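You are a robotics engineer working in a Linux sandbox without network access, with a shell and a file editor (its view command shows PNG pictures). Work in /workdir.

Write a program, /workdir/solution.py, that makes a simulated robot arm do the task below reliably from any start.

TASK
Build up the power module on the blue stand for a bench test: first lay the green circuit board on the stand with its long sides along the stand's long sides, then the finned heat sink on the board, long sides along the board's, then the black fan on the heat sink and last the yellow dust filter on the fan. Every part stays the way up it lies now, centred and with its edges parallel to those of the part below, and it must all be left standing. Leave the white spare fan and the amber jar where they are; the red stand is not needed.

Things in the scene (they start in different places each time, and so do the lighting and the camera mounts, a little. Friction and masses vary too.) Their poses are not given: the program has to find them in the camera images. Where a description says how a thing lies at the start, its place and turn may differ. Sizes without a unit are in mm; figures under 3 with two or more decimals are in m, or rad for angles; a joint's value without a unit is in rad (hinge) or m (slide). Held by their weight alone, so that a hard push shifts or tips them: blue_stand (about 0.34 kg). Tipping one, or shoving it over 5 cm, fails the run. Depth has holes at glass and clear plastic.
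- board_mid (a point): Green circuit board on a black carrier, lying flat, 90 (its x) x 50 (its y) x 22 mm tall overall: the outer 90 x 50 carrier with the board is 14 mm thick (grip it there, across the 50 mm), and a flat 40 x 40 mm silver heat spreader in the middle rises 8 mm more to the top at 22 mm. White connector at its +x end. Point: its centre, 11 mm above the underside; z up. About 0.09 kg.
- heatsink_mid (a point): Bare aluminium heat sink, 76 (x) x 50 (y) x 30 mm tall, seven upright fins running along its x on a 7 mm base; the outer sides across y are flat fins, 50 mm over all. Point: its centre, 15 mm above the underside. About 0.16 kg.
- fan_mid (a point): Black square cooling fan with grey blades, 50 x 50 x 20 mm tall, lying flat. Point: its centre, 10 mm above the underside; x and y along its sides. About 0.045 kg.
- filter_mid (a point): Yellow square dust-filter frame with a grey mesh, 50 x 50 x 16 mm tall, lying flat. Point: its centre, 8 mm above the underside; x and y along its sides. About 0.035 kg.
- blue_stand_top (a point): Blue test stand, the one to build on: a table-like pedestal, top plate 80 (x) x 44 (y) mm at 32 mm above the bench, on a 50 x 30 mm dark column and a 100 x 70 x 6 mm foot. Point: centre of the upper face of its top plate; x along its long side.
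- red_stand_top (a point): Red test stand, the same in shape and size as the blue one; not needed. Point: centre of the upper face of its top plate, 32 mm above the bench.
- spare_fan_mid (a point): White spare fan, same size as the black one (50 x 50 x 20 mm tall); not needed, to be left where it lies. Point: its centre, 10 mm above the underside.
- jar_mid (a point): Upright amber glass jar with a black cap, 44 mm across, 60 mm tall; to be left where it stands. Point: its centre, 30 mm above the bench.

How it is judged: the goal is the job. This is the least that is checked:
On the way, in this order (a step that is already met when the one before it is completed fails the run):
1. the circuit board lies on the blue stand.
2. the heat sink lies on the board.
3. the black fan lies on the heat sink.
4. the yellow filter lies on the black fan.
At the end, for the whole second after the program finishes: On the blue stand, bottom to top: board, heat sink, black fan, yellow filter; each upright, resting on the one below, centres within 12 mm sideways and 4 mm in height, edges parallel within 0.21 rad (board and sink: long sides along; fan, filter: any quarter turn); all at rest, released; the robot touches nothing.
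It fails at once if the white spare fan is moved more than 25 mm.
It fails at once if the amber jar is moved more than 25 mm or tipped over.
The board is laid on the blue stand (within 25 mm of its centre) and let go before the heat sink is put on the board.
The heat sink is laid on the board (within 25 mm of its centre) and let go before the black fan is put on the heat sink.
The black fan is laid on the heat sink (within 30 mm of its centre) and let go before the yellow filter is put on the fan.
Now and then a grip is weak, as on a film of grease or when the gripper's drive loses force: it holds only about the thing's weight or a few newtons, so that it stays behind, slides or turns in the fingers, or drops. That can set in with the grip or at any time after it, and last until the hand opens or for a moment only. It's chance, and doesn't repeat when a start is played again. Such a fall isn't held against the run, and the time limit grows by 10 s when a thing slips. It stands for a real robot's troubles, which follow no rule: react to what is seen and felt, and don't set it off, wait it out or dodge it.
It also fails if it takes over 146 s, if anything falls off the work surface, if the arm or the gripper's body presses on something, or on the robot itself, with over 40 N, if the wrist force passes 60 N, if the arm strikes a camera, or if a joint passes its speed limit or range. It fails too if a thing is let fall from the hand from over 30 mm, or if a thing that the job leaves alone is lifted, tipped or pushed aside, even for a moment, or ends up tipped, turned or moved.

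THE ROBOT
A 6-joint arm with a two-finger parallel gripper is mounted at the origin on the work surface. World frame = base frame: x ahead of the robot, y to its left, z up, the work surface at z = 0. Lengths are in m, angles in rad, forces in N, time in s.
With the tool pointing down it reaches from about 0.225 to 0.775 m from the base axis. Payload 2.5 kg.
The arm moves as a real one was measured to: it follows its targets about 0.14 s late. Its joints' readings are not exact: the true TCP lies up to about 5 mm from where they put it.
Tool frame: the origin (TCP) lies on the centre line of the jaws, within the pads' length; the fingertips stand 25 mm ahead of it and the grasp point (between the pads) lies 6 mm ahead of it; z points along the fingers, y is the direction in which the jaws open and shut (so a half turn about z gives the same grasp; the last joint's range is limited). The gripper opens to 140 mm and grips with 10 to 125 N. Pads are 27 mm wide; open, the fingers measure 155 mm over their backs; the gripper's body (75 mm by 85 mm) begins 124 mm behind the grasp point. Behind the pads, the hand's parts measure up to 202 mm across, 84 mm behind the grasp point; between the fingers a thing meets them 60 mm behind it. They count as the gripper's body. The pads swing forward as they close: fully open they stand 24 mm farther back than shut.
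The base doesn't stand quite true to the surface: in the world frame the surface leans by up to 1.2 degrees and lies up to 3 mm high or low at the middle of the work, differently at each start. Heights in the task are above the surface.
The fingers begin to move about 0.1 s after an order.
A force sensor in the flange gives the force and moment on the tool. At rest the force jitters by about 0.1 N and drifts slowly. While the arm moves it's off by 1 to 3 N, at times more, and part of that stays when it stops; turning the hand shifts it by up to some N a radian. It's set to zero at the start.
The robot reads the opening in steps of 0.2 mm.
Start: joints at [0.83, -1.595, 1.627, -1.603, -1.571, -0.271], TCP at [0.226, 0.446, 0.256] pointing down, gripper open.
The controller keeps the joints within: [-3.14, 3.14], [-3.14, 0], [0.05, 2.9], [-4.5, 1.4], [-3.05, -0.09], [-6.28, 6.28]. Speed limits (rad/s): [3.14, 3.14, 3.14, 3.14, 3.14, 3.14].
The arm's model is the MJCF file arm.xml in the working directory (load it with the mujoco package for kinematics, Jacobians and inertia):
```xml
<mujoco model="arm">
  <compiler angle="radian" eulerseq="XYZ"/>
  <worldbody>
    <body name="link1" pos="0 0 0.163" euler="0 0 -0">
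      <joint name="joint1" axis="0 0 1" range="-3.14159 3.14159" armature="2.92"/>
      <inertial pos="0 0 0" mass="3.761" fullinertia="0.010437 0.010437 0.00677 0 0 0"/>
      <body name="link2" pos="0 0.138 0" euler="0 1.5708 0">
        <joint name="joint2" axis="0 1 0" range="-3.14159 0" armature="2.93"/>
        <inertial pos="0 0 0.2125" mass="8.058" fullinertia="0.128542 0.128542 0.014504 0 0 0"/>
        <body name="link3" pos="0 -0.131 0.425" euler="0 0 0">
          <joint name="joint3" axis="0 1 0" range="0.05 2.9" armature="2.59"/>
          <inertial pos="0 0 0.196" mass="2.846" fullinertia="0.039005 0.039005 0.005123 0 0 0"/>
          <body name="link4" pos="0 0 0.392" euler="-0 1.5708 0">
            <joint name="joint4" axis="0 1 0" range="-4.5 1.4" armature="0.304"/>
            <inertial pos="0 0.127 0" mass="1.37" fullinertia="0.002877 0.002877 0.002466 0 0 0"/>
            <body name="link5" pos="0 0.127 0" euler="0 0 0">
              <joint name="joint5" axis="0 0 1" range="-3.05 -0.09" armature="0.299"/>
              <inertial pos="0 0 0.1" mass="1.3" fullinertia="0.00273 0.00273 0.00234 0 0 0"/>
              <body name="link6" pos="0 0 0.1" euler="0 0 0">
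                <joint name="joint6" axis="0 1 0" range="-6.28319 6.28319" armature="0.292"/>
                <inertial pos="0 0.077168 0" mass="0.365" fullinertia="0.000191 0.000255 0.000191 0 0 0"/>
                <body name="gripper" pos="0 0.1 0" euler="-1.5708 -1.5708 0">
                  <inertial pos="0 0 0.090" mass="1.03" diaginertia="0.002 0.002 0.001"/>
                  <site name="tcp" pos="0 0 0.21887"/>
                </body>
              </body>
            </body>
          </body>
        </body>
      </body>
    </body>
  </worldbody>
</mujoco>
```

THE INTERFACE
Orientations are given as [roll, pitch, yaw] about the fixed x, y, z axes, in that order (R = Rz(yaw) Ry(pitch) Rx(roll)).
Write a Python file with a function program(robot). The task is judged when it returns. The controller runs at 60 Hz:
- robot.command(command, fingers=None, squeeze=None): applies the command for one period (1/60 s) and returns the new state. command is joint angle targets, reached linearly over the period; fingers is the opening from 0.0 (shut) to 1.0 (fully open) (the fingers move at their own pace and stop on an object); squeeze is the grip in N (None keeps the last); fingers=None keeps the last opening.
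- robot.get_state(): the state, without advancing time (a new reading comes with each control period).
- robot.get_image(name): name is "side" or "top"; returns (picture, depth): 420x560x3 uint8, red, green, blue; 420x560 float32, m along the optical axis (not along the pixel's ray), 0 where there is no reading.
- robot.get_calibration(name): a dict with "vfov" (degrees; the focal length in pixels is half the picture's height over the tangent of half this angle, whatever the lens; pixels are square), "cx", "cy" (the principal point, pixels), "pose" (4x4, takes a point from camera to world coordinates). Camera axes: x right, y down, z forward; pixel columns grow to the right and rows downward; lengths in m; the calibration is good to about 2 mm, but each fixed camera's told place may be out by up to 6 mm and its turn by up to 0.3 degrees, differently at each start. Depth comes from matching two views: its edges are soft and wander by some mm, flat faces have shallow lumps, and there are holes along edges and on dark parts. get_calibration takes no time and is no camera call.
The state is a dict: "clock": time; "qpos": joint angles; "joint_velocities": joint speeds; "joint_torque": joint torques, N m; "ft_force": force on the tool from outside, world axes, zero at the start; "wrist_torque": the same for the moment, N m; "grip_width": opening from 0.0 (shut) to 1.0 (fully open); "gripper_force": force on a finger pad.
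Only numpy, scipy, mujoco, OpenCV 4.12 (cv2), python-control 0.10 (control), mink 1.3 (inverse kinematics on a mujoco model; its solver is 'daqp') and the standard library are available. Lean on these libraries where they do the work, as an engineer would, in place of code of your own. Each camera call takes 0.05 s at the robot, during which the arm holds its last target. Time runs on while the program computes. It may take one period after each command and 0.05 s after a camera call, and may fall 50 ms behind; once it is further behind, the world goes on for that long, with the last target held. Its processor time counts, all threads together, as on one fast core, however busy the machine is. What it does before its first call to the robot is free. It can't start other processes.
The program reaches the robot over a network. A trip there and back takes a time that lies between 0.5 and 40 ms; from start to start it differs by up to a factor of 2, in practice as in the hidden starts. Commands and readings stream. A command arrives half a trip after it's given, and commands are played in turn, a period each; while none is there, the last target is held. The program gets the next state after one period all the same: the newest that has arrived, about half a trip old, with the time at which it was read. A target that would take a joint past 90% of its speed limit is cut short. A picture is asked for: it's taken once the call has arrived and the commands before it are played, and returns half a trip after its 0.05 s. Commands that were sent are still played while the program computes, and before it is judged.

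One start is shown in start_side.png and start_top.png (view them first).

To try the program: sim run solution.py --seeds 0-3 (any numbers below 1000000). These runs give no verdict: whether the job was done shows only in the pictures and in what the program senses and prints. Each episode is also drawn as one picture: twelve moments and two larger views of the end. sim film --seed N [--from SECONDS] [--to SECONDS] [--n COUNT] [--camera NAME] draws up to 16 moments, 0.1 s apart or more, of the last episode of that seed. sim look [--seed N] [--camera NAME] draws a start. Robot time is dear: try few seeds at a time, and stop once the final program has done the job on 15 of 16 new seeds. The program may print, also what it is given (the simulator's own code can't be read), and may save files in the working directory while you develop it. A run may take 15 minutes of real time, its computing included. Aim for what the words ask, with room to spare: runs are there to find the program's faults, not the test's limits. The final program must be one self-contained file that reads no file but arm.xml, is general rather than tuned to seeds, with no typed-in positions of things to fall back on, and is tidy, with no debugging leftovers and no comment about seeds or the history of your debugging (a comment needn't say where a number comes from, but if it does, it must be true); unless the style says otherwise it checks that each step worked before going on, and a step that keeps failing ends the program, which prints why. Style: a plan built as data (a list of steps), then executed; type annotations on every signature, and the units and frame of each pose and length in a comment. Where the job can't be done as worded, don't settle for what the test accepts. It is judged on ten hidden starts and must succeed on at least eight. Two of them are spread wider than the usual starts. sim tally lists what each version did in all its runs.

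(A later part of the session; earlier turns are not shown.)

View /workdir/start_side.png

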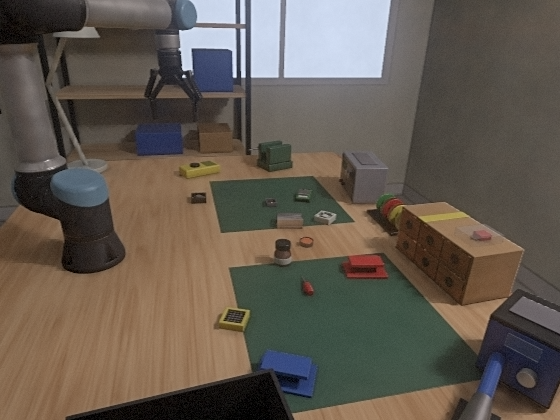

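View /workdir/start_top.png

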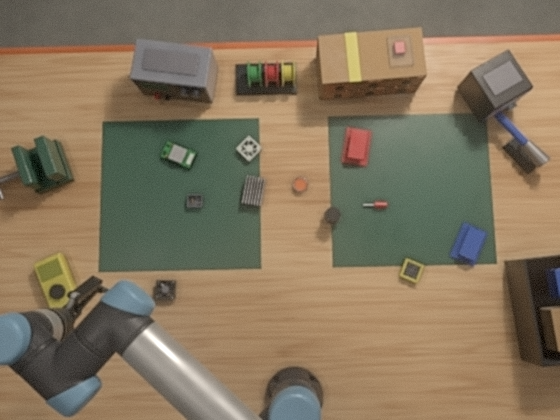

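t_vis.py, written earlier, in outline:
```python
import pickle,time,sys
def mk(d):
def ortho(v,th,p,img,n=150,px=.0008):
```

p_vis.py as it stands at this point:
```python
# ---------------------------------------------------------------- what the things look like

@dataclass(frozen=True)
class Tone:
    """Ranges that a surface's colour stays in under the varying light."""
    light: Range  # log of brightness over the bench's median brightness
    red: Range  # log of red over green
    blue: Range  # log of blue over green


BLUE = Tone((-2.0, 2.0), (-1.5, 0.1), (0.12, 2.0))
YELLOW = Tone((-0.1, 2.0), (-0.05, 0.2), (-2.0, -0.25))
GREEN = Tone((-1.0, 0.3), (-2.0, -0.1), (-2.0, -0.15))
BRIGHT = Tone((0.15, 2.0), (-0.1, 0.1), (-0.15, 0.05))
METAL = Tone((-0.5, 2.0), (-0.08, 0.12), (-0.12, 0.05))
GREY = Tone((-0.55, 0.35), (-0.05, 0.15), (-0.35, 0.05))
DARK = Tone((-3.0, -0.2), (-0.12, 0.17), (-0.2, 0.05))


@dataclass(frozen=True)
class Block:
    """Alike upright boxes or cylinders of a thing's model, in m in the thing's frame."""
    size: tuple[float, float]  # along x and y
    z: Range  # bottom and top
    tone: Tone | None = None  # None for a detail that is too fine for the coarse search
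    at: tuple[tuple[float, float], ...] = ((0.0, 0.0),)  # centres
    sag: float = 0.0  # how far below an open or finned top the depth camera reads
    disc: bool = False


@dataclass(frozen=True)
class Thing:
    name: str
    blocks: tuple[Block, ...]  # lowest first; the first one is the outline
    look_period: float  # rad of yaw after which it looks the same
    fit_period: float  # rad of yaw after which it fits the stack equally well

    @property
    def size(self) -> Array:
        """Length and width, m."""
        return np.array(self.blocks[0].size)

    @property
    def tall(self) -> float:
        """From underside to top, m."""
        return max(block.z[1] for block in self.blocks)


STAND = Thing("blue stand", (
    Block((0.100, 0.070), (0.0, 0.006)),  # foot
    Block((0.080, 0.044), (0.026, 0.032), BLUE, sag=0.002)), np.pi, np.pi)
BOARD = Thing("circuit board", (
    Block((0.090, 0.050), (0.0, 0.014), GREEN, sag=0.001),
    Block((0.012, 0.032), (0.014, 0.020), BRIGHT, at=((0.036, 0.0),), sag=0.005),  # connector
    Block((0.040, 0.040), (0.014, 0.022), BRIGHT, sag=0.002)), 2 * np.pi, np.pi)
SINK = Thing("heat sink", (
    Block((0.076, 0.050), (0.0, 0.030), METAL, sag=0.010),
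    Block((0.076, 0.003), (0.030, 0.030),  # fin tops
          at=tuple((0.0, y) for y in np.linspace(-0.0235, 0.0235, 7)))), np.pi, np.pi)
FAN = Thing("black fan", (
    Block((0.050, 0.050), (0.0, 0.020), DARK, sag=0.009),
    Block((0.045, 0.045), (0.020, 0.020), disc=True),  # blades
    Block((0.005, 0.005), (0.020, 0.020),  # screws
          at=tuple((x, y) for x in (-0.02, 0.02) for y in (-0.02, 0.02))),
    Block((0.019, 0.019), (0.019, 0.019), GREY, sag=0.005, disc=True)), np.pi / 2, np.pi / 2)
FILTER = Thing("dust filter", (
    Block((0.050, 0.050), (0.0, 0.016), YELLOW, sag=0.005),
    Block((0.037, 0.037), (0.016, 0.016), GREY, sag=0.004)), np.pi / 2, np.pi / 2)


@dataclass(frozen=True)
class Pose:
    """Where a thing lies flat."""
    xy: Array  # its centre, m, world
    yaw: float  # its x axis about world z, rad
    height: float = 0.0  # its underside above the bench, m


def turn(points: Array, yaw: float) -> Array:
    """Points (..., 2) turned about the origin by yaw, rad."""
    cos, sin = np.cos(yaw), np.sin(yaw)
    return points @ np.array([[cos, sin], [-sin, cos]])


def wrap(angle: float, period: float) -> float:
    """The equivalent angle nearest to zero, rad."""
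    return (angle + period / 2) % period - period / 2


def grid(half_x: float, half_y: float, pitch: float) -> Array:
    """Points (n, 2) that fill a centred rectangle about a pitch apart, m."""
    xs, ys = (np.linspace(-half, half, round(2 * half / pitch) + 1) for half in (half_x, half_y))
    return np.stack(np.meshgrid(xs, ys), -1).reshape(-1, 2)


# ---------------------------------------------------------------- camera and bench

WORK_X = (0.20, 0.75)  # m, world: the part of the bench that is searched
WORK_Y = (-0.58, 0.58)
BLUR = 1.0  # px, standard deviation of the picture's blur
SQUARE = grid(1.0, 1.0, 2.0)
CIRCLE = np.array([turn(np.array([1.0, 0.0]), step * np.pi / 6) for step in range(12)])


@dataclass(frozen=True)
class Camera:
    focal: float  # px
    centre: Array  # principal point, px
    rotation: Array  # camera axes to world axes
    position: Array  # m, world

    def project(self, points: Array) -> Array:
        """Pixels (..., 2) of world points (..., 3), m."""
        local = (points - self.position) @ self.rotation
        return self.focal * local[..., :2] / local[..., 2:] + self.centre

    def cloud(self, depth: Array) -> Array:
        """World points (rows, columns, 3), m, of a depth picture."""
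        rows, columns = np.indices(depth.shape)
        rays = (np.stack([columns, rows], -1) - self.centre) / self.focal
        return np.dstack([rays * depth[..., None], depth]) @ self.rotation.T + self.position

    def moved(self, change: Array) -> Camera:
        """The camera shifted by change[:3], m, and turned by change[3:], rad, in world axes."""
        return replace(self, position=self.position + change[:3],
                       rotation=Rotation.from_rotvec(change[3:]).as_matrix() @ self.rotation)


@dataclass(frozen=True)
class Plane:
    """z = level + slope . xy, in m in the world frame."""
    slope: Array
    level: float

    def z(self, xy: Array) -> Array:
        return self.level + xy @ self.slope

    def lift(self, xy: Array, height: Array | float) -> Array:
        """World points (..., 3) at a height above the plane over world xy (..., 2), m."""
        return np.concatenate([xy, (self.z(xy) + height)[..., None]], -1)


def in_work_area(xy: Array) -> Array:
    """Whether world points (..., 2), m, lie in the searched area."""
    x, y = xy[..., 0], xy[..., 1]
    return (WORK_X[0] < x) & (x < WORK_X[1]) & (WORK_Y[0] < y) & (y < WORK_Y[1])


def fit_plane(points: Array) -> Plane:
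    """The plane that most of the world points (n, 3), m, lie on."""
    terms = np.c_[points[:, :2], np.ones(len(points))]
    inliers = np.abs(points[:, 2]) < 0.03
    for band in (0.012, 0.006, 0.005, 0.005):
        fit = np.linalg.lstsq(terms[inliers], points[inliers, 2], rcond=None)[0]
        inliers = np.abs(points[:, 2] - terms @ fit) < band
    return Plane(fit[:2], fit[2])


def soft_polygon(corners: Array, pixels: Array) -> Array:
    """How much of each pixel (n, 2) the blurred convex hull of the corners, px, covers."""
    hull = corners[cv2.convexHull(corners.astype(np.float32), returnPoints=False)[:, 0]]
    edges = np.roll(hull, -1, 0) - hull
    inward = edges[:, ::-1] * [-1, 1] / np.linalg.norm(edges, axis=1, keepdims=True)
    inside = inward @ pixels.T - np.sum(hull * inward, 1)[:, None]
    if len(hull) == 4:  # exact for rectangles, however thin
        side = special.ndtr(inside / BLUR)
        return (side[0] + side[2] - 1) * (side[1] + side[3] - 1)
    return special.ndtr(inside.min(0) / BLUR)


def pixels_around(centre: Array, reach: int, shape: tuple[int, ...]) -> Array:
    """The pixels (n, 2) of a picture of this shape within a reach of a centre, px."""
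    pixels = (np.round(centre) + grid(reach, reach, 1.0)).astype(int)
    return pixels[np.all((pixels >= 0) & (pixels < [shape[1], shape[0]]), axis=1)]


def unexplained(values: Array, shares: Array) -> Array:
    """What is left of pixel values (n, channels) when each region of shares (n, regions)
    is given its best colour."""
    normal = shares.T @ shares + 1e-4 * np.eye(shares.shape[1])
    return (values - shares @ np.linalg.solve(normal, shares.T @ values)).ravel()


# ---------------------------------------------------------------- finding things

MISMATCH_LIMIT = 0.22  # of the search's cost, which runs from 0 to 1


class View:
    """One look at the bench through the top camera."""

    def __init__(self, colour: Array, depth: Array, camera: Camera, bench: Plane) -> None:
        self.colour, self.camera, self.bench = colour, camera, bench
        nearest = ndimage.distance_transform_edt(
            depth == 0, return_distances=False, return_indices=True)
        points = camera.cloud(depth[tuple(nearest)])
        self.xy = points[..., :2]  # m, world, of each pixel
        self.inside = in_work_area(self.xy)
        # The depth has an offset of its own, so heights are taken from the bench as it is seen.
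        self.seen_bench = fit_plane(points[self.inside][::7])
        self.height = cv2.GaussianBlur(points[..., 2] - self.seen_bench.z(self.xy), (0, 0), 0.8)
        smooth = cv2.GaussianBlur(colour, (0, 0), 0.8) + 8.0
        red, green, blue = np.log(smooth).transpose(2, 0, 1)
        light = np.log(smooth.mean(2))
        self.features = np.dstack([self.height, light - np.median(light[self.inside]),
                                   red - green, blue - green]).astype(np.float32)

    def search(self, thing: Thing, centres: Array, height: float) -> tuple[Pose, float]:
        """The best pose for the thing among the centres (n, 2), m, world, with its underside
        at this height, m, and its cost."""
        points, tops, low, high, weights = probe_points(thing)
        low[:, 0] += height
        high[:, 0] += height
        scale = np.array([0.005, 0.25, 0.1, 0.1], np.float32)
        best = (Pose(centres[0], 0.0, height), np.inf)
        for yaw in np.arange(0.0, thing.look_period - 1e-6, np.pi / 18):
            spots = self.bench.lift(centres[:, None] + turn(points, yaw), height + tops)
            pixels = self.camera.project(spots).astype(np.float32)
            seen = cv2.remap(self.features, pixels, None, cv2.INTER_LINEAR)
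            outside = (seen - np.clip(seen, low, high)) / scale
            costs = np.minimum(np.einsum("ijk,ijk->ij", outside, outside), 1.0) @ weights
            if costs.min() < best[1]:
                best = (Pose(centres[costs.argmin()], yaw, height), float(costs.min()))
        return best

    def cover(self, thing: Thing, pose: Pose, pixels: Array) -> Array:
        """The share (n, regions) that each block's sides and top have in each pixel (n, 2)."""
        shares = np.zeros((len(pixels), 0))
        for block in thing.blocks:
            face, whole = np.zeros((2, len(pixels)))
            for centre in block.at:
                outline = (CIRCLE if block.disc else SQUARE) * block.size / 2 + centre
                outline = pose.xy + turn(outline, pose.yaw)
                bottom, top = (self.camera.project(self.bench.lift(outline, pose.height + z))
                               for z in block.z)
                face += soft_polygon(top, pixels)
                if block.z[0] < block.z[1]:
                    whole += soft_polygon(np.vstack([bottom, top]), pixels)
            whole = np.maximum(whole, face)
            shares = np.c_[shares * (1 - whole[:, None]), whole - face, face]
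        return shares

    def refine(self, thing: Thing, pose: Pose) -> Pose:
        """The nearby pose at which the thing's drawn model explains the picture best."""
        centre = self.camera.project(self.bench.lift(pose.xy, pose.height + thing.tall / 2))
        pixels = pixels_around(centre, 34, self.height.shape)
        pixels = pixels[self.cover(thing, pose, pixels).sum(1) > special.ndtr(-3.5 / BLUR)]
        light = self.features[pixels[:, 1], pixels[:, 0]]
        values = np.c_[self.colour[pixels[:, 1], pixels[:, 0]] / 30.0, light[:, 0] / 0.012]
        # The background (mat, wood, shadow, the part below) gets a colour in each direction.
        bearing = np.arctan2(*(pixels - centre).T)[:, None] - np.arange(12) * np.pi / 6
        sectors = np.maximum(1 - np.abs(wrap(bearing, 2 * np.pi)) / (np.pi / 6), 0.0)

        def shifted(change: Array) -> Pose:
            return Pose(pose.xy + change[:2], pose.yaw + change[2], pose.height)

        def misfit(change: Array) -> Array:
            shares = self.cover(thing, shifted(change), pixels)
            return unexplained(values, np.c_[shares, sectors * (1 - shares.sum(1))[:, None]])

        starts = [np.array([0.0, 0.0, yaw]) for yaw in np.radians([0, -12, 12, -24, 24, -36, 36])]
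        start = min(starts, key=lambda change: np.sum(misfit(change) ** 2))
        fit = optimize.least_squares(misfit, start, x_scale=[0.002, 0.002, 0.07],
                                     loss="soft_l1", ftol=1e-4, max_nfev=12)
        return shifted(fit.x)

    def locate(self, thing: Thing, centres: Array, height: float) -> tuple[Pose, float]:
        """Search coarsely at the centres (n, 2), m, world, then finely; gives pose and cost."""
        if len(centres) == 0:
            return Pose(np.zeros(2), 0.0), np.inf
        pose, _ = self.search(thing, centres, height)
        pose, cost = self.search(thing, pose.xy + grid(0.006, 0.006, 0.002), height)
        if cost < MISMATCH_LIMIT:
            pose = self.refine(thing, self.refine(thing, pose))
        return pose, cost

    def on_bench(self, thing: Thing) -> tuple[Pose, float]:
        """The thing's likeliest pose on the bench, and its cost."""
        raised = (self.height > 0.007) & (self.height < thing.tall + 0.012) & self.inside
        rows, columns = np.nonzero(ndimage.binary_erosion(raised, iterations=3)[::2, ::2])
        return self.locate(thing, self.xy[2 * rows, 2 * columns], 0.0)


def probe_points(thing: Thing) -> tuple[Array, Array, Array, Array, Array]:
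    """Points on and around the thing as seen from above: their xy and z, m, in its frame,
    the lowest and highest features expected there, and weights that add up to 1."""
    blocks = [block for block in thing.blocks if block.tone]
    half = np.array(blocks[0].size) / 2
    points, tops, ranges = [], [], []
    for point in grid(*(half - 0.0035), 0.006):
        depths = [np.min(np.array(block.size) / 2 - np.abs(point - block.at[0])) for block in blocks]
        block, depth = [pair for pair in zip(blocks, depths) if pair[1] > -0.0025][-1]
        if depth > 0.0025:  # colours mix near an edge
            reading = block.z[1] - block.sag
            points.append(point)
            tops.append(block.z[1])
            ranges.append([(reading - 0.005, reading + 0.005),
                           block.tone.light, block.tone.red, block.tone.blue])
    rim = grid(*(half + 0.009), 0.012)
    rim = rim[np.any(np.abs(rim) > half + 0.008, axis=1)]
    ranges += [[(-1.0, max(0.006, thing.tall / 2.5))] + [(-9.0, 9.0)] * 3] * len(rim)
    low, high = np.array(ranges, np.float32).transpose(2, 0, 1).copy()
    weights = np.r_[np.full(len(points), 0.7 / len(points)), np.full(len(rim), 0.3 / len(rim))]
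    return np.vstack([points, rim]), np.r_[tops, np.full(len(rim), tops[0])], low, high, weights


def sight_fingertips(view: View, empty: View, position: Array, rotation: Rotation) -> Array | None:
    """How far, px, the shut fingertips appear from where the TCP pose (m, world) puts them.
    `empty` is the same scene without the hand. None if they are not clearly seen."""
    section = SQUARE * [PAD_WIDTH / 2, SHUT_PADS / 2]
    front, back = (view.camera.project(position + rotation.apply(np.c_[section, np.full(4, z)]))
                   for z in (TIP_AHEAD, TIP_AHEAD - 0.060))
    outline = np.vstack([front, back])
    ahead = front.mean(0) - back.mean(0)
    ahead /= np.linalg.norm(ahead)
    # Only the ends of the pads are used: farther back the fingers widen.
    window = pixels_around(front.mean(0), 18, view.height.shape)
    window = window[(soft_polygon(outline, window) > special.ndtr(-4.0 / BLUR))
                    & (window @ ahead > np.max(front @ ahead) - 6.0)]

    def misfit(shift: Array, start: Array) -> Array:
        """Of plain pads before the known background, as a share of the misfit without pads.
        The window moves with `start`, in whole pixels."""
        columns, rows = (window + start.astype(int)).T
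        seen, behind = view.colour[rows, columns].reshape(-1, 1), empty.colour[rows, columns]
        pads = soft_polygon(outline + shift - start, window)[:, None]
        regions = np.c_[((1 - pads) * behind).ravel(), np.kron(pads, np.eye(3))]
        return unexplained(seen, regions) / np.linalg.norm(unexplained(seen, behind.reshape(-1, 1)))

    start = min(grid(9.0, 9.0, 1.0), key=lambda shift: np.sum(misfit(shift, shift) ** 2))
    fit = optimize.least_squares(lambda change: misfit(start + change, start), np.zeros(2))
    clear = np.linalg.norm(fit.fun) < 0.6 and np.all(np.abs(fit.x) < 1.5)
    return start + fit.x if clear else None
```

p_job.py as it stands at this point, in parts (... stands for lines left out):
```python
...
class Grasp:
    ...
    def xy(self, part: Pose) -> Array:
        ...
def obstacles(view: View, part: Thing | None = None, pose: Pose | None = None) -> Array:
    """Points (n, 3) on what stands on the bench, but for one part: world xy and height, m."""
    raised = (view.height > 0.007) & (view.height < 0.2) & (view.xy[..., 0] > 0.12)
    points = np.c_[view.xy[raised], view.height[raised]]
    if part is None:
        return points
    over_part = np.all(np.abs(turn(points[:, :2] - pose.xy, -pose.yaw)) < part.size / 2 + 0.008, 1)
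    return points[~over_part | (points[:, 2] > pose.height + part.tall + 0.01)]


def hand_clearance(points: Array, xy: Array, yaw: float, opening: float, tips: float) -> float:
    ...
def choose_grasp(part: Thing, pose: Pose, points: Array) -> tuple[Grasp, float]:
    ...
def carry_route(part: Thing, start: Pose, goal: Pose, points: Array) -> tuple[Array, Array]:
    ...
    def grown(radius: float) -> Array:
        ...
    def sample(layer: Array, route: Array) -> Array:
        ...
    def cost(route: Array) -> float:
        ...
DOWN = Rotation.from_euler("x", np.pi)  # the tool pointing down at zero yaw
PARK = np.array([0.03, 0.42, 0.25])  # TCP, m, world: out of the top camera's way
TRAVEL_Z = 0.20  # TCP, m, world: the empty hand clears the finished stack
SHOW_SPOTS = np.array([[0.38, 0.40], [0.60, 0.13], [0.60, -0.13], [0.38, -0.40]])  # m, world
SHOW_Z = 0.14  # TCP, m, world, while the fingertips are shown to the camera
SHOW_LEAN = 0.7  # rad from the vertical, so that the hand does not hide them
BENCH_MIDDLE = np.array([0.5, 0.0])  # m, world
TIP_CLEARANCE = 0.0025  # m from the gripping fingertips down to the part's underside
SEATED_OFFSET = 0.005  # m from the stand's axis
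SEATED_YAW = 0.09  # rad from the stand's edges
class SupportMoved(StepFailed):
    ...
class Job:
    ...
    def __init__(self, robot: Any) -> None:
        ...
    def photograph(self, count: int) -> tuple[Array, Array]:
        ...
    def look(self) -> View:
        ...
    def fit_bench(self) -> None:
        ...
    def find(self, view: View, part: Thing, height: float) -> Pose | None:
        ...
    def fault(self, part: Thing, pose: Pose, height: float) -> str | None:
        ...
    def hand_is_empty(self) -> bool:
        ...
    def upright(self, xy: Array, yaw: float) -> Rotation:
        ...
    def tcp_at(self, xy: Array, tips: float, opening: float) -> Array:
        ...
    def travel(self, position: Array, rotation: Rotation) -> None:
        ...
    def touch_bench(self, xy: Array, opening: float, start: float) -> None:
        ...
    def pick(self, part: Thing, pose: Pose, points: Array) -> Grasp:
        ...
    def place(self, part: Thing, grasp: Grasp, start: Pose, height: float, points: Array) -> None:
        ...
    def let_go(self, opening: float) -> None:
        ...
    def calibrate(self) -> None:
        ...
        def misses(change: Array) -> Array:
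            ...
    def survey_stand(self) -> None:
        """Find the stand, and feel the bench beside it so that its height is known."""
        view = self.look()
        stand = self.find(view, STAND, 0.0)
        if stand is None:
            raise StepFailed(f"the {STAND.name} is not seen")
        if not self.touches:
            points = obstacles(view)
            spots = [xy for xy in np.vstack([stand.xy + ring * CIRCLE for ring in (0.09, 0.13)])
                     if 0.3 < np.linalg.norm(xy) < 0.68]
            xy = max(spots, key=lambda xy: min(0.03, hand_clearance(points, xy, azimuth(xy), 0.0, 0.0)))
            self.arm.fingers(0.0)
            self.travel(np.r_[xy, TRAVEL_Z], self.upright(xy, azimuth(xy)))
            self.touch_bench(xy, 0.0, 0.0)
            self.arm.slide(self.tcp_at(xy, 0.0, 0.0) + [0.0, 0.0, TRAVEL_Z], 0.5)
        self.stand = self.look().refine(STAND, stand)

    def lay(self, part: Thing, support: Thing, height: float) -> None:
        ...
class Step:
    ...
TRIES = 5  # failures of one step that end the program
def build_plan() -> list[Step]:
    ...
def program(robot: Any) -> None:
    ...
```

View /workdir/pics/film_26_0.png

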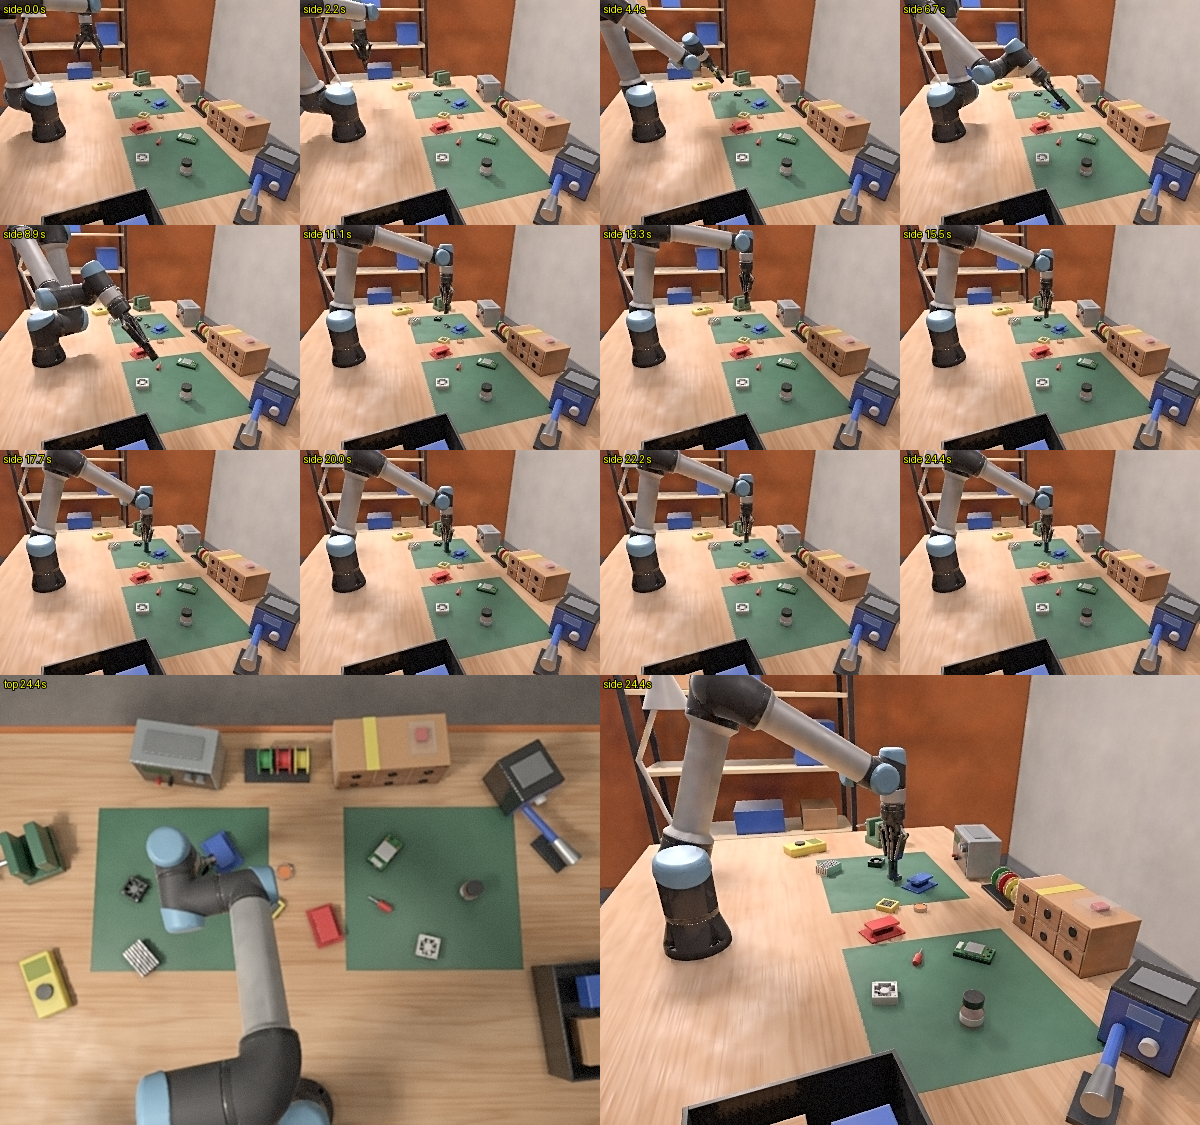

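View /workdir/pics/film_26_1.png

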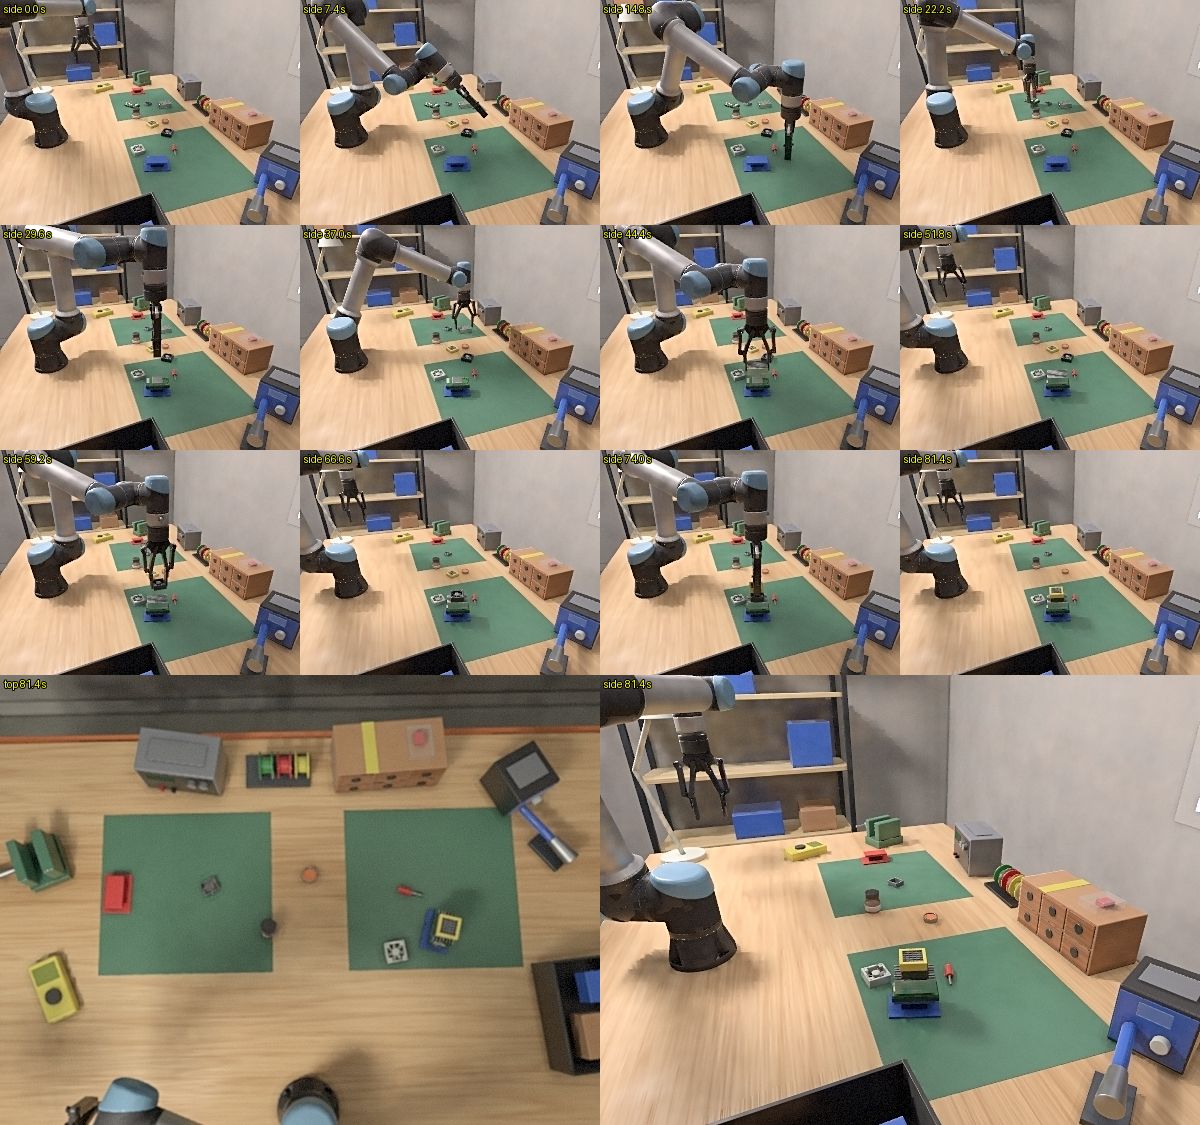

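```bash
cd /workdir; cat > a4.py <<'E'
from t_vis import *
rows=[]
for s in range(0,20):
    v=mk(pickle.load(open(f'data/s{s}.pkl','rb'))['top']); h,L,a,b=v.features.transpose(2,0,1)
    foreign=((b>-.15)&(a>-.1))|(a>.36)|(b>0)
    img=v.colour.clip(0,255).astype(np.uint8)[...,::-1].copy()
    img[foreign]=(255,0,255); img[(h>.007)&~foreign]=(255,255,0); img[h>.010]=(0,0,255)
    rows.append(img[105:315,80:520])
cv2.imwrite('pics/v.png',np.vstack([np.hstack(rows[i:i+4]) for i in range(0,20,4)]))
E
python a4.py
cat > a5.py <<'E'
from t_vis import *
R=pickle.load(open(sys.argv[1],'rb')); cam=Camera(**R['cam']); bench=Plane(**R['bench']); st=Pose(**R['stand']); rows=[]
for lk,(th,h) in zip(R['looks'],((STAND,0),(BOARD,.032),(SINK,.054),(FAN,.084),(FILTER,.104))):
    v=View(lk['colour'].astype(np.float32),lk['depth'],cam,bench); p,c=v.locate(th,st.xy+grid(.02,.02,.005),h)
    F=ortho(v,th,p,v.features); print(th.name,c,((F[75,20:131:10,0]-h)*1e3).round(),((F[20:131:10,75,0]-h)*1e3).round())
    rows.append(np.vstack([outl(ortho(v,th,p,v.colour),th),cv2.applyColorMap(np.clip((F[...,0]-h+.02)/.06*255,0,255).astype(np.uint8),cv2.COLORMAP_TURBO)]))
cv2.imwrite('pics/v2.png',cv2.resize(np.hstack(rows),None,fx=2,fy=2))
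E
python a5.py data/run_8508756.pkl
```

View /workdir/pics/v.png

View /workdir/pics/v2.png

```text
blue stand 0.05391030238081909 [17. 30. 33. 33. 32. 33. 33. 33. 32. 31. 24.  7.] [ 1.  4.  8. 20. 29. 32. 33. 34. 26. 10.  4.  2.]
circuit board 0.11924813857884145 [-1. 13. 15. 18. 21. 22. 22. 20. 15. 16. 12. -7.] [-28. -24. -13.   7.  18.  21.  23.  23.   5. -24. -29. -28.]
heat sink 0.11675811858901093 [-33.  12.  24.  25.  26.  26.  26.  25.  25.  23.  11.  -9.] [-45. -31.  -3.  18.  24.  25.  28.  27.  11. -38. -51. -51.]
black fan 0.1135320031258743 [-82. -81. -59.   6.  14.  18.  15.   7.  -1. -31. -65. -77.] [-76. -31.   7.   9.  15.  19.  14.  10.   7.  -4. -16. -38.]
dust filter 0.17064203777117656 [-102. -102.  -81.   -1.   16.   16.   16.   15.    8.  -18.  -65.  -92.] [-98. -57.   1.  14.  15.  15.  16.  15.   2. -21. -37. -59.]
```

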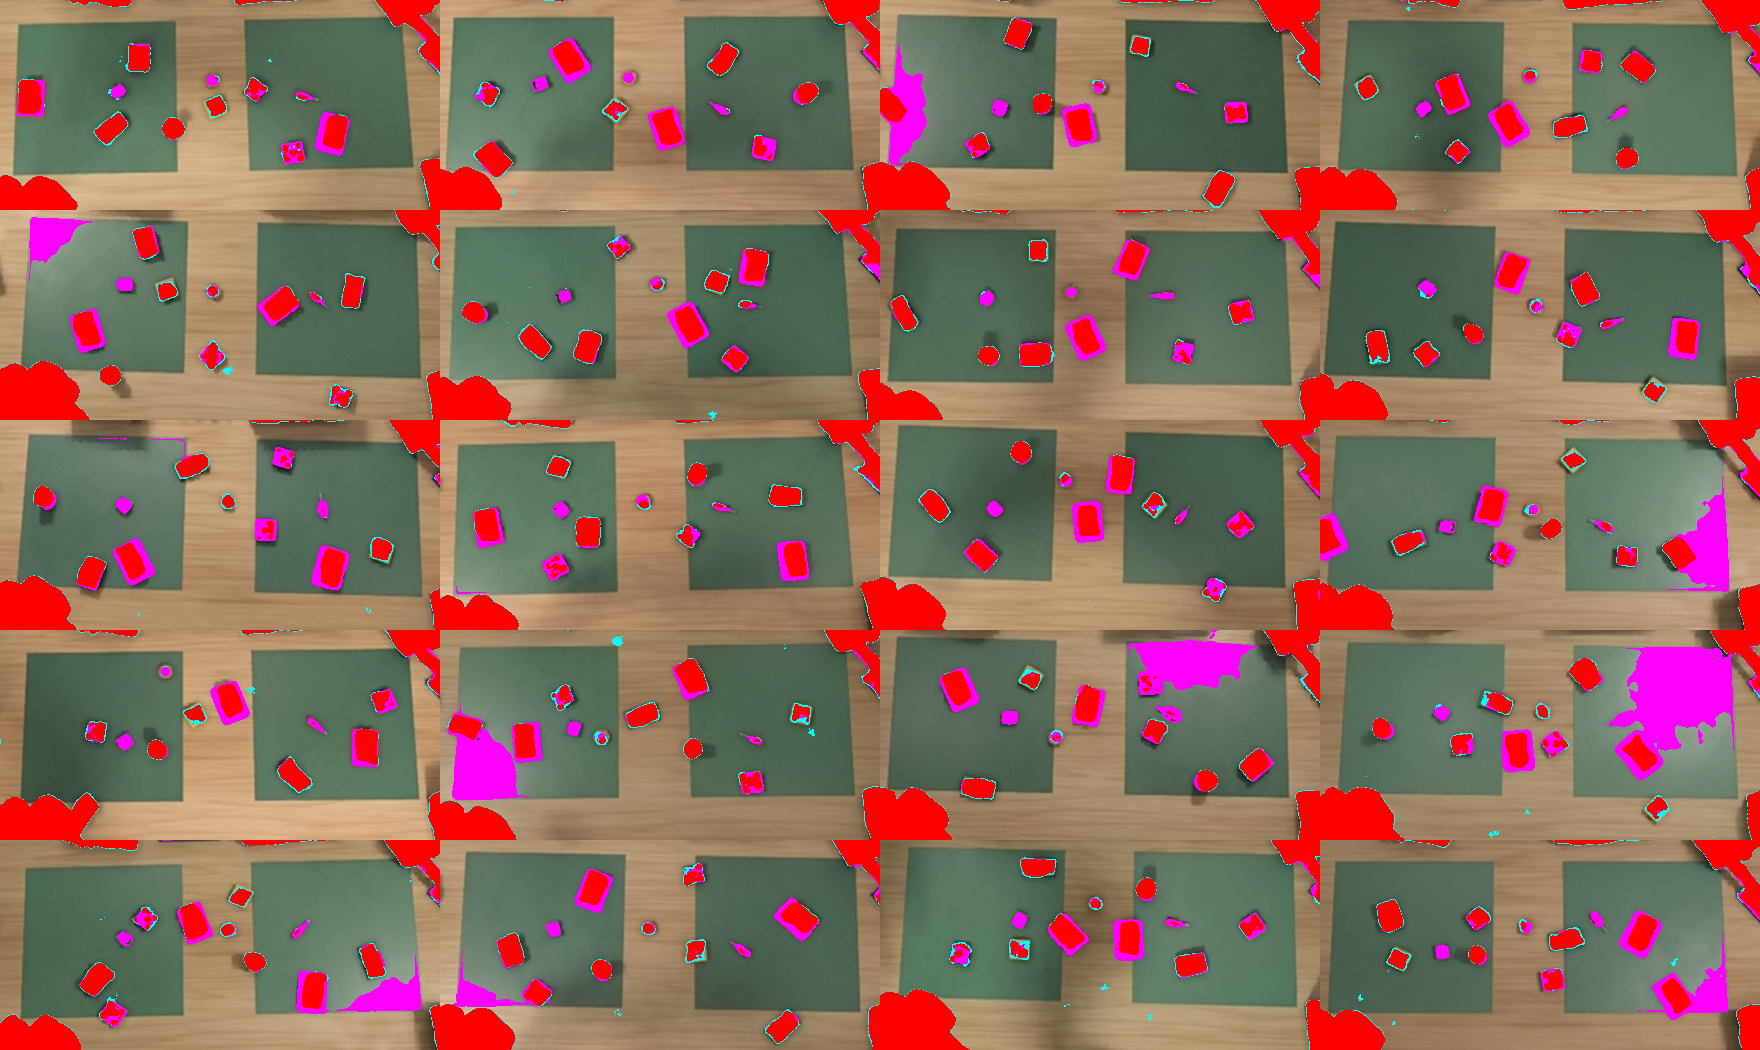

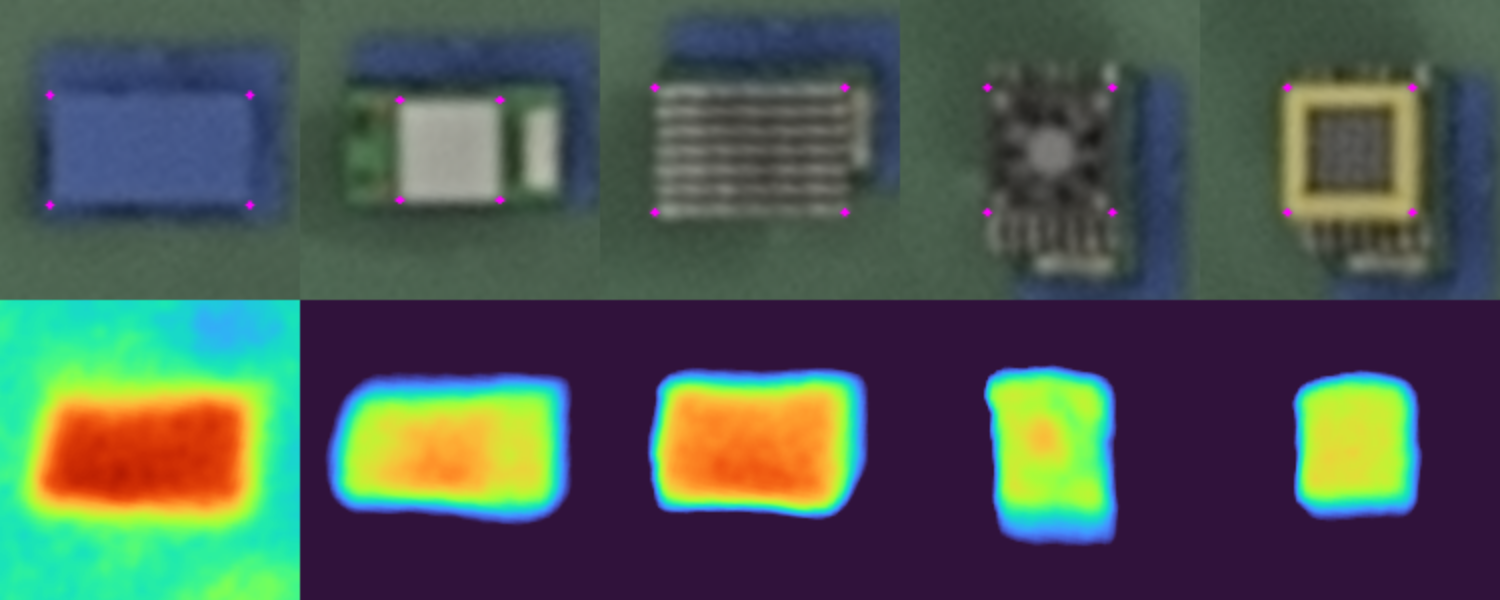

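```bash
cd /workdir; python - <<'E'
s=open('p_vis.py').read()
s=s.replace('''        points, tops, low, high, weights = probe_points(thing)
        low[:, 0] += height
        high[:, 0] += height
''','''        points, tops, low, high, weights = probe_points(thing, height)
''')
s=s.replace('''def probe_points(thing: Thing) -> tuple[Array, Array, Array, Array, Array]:
    """Points on and around the thing as seen from above: their xy and z, m, in its frame,
    the lowest and highest features expected there, and weights that add up to 1."""''','''def probe_points(thing: Thing, height: float) -> tuple[Array, Array, Array, Array, Array]:
    """Points on and around a thing whose underside is at a height, m: their xy and z, m, in
    its frame, the lowest and highest features expected there, and weights that add up to 1."""''')
s=s.replace('''            reading = block.z[1] - block.sag
''','''            reading, play = height + block.z[1] - block.sag, 0.005 + 0.03 * height
            droop = 0.3 * (height + block.z[1] - 0.015) * (depths[0] < 0.008)  # soft depth edges
''').replace("(reading - 0.005, reading + 0.005)","(reading - play - droop, reading + play)")
s=s.replace("[(-1.0, max(0.006, thing.tall / 2.5))]","[(-1.0, height + max(0.006, thing.tall / 2.5))]")
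s=s.replace('''        light = self.features[pixels[:, 1], pixels[:, 0]]
        values = np.c_[self.colour[pixels[:, 1], pixels[:, 0]] / 30.0, light[:, 0] / 0.012]
''','''        columns, rows = pixels.T
        values = np.c_[self.colour[rows, columns] / 30.0,
                       self.height[rows, columns] / (pose.height + thing.tall)]
''')
s=s.replace('''    def search(self, thing''','''    def relief(self) -> Array:
        """The height, m, of what stands on the bench in each pixel, else 0. Low things barely
        show in the depth, so spots coloured like neither wood nor mat count as well."""
        red, blue = self.features[..., 2], self.features[..., 3]
        foreign = ((blue > -0.15) & (red > -0.1)) | (red > 0.36) | (blue > 0.0)
        around = cv2.medianBlur(self.colour.astype(np.uint8), 41)
        foreign &= np.abs(self.colour - around).max(2) > 0.15 * around.max(2)
        foreign = ndimage.binary_opening(foreign, np.ones((2, 2)))
        return np.where(foreign | (self.height > 0.010), np.maximum(self.height, 0.016), 0.0)

    def search(self, thing''')
open('p_vis.py','w').write(s)
s=open('p_job.py').read()
s=s.replace('''    raised = (view.height > 0.007) & (view.height < 0.2) & (view.xy[..., 0] > 0.12)
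    points = np.c_[view.xy[raised], view.height[raised]]
''','''    relief = view.relief()
    raised = (relief > 0.0) & (relief < 0.2) & (view.xy[..., 0] > 0.12)  # not the parked arm
    points = np.c_[view.xy[raised], relief[raised]]
''').replace("part.size / 2 + 0.008, 1)","part.size / 2 + 0.012, 1)")
s=s.replace("min(0.03, hand_clearance","min(0.04, hand_clearance")
open('p_job.py','w').write(s)
E
cat > a4.py <<'E'
from t_vis import *
exec(open('p_arm.py').read()+open('p_job.py').read())
rows=[]
for s in range(0,20):
    v=mk(pickle.load(open(f'data/s{s}.pkl','rb'))['top']); t0=time.time(); r=v.relief(); t=time.time()-t0
    img=v.colour.clip(0,255).astype(np.uint8)[...,::-1].copy()
    img[r>0]=(255,0,255); img[v.height>.010]=(0,0,255)
    st,c=v.on_bench(STAND); o=f'{s} {t:.2f} {c:.2f}'; h=.032
    for th,col in zip((BOARD,SINK,FAN,FILTER),((0,255,0),(255,255,255),(0,0,0),(0,255,255))):
        p,c=v.on_bench(th); pts=obstacles(v,th,p); g,gap=choose_grasp(th,p,pts); t0=time.time(); ro,hs=carry_route(th,p,Pose(st.xy,0,h),pts); h+=th.tall
        o+=f' | {c:.2f} gap {gap*1e3:.0f} {g.shift} {g.span} {g.opening-g.span:.3f} {time.time()-t0:.2f}'
        cv2.polylines(img,[v.camera.project(v.bench.lift(ro,0.)).round().astype(np.int32)],False,col,1)
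    print(o); rows.append(img[115:335,80:520])
cv2.imwrite('pics/v.png',np.vstack([np.hstack(rows[i:i+4]) for i in range(0,20,4)]))
E
python a4.py;python a5.py data/run_8508756.pkl
```

View /workdir/pics/v.png

```text
0 0.03 0.01 | 0.00 gap 43 0.0 0.05 0.022 0.01 | 0.02 gap 58 0.0 0.05 0.022 0.01 | 0.00 gap 50 0.0 0.05 0.022 0.01 | 0.02 gap 38 0.0 0.05 0.022 0.01
1 0.03 0.00 | 0.03 gap 68 0.0 0.05 0.022 0.01 | 0.00 gap -22 0.016 0.05 0.022 0.01 | 0.02 gap 60 0.0 0.05 0.022 0.01 | 0.00 gap 38 0.0 0.05 0.022 0.01
2 0.03 0.02 | 0.12 gap 100 0.0 0.05 0.022 0.01 | 0.00 gap 11 0.008 0.05 0.022 0.01 | 0.00 gap 51 0.0 0.05 0.022 0.01 | 0.01 gap 74 0.0 0.05 0.022 0.01
3 0.03 0.01 | 0.04 gap 80 0.0 0.05 0.022 0.01 | 0.01 gap 8 -0.008 0.05 0.022 0.02 | 0.00 gap 55 0.0 0.05 0.022 0.01 | 0.00 gap 87 0.0 0.05 0.022 0.01
4 0.03 0.00 | 0.00 gap 31 0.0 0.05 0.022 0.01 | 0.00 gap 58 0.0 0.05 0.022 0.01 | 0.01 gap 100 0.0 0.05 0.022 0.01 | 0.00 gap 59 0.0 0.05 0.022 0.01
5 0.03 0.02 | 0.00 gap 48 0.0 0.05 0.022 0.02 | 0.00 gap 55 0.0 0.05 0.022 0.01 | 0.00 gap 71 0.0 0.05 0.022 0.02 | 0.02 gap 31 0.0 0.05 0.022 0.01
6 0.03 0.01 | 0.02 gap 100 0.0 0.05 0.022 0.02 | 0.00 gap 77 0.0 0.05 0.022 0.02 | 0.02 gap 93 0.0 0.05 0.022 0.02 | 0.00 gap 72 0.0 0.05 0.022 0.02
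7 0.03 0.03 | 0.01 gap 20 0.0 0.05 0.022 0.02 | 0.00 gap 42 0.0 0.05 0.022 0.02 | 0.01 gap 48 0.0 0.05 0.022 0.01 | 0.01 gap 90 0.0 0.05 0.022 0.01
8 0.03 0.01 | 0.04 gap 34 0.0 0.05 0.022 0.02 | 0.01 gap 13 -0.016 0.05 0.022 0.02 | 0.00 gap 60 0.0 0.05 0.022 0.01 | 0.02 gap 59 0.0 0.05 0.022 0.02
9 0.03 0.01 | 0.01 gap 76 0.0 0.05 0.022 0.01 | 0.00 gap 30 0.0 0.05 0.022 0.02 | 0.01 gap 91 0.0 0.05 0.022 0.02 | 0.00 gap 57 0.0 0.05 0.022 0.02
10 0.03 0.03 | 0.01 gap 88 0.0 0.05 0.022 0.01 | 0.00 gap 35 0.0 0.05 0.022 0.01 | 0.00 gap 100 0.0 0.05 0.022 0.01 | 0.01 gap 53 0.0 0.05 0.022 0.01
11 0.03 0.01 | 0.04 gap 44 0.0 0.05 0.022 0.02 | 0.01 gap 24 0.0 0.076 0.022 0.02 | 0.01 gap 50 0.0 0.05 0.022 0.01 | 0.03 gap 34 0.0 0.05 0.022 0.01
12 0.03 0.01 | 0.00 gap 86 0.0 0.05 0.022 0.02 | 0.21 gap -28 -0.016 0.05 0.022 0.02 | 0.00 gap 42 0.0 0.05 0.022 0.01 | 0.03 gap 43 0.0 0.05 0.022 0.01
13 0.03 0.00 | 0.09 gap 64 0.0 0.05 0.022 0.02 | 0.00 gap 17 0.0 0.05 0.022 0.02 | 0.00 gap 48 0.0 0.05 0.022 0.02 | 0.01 gap 77 0.0 0.05 0.022 0.02
14 0.03 0.00 | 0.02 gap 4 -0.008 0.05 0.012 0.02 | 0.01 gap 45 0.0 0.05 0.022 0.02 | 0.00 gap 41 0.0 0.05 0.022 0.02 | 0.00 gap 59 0.0 0.05 0.022 0.02
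15 0.03 0.00 | 0.07 gap 31 0.0 0.05 0.022 0.01 | 0.08 gap 24 0.0 0.076 0.022 0.02 | 0.00 gap 54 0.0 0.05 0.022 0.02 | 0.01 gap 61 0.0 0.05 0.022 0.02
16 0.03 0.00 | 0.02 gap 88 0.0 0.05 0.022 0.02 | 0.00 gap 17 0.0 0.05 0.022 0.02 | 0.00 gap 39 0.0 0.05 0.022 0.02 | 0.01 gap 56 0.0 0.05 0.022 0.02
17 0.03 0.00 | 0.05 gap 100 0.0 0.05 0.022 0.02 | 0.01 gap 60 0.0 0.05 0.022 0.01 | 0.00 gap 67 0.0 0.05 0.022 0.02 | 0.01 gap 89 0.0 0.05 0.022 0.02
18 0.03 0.02 | 0.01 gap 16 0.0 0.05 0.022 0.02 | 0.01 gap 64 0.0 0.05 0.022 0.02 | 0.03 gap 71 0.0 0.05 0.022 0.02 | 0.00 gap 35 0.0 0.05 0.022 0.01
19 0.03 0.02 | 0.05 gap 32 0.0 0.05 0.022 0.02 | 0.00 gap 73 0.0 0.05 0.022 0.02 | 0.00 gap 38 0.0 0.05 0.022 0.02 | 0.00 gap 35 0.0 0.05 0.022 0.02
blue stand 0.006432266336364242 [18. 31. 33. 33. 33. 32. 32. 33. 32. 31. 22.  6.] [ 1.  3.  6. 17. 28. 31. 33. 34. 28. 12.  4.  3.]
circuit board 0.04592811395560829 [-1. 13. 15. 18. 21. 22. 22. 20. 15. 16. 12. -7.] [-28. -25. -13.   7.  17.  21.  23.  23.   5. -24. -29. -28.]
heat sink 0.002060271319790748 [-37.   8.  23.  25.  26.  26.  26.  25.  25.  23.  13.  -5.] [-45. -30.  -3.  18.  24.  25.  27.  27.  10. -39. -51. -51.]
black fan 9.295423324846734e-06 [-82. -81. -58.   6.  14.  17.  15.   7.  -1. -31. -65. -77.] [-74. -28.   8.   8.  15.  18.  13.  10.   7.  -4. -17. -39.]
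dust filter 0.040276256459947035 [-102. -103.  -84.   -4.   15.   16.   16.   15.    8.  -16.  -63.  -92.] [-97. -55.   2.  14.  15.  15.  16.  15.   1. -21. -37. -60.]
```

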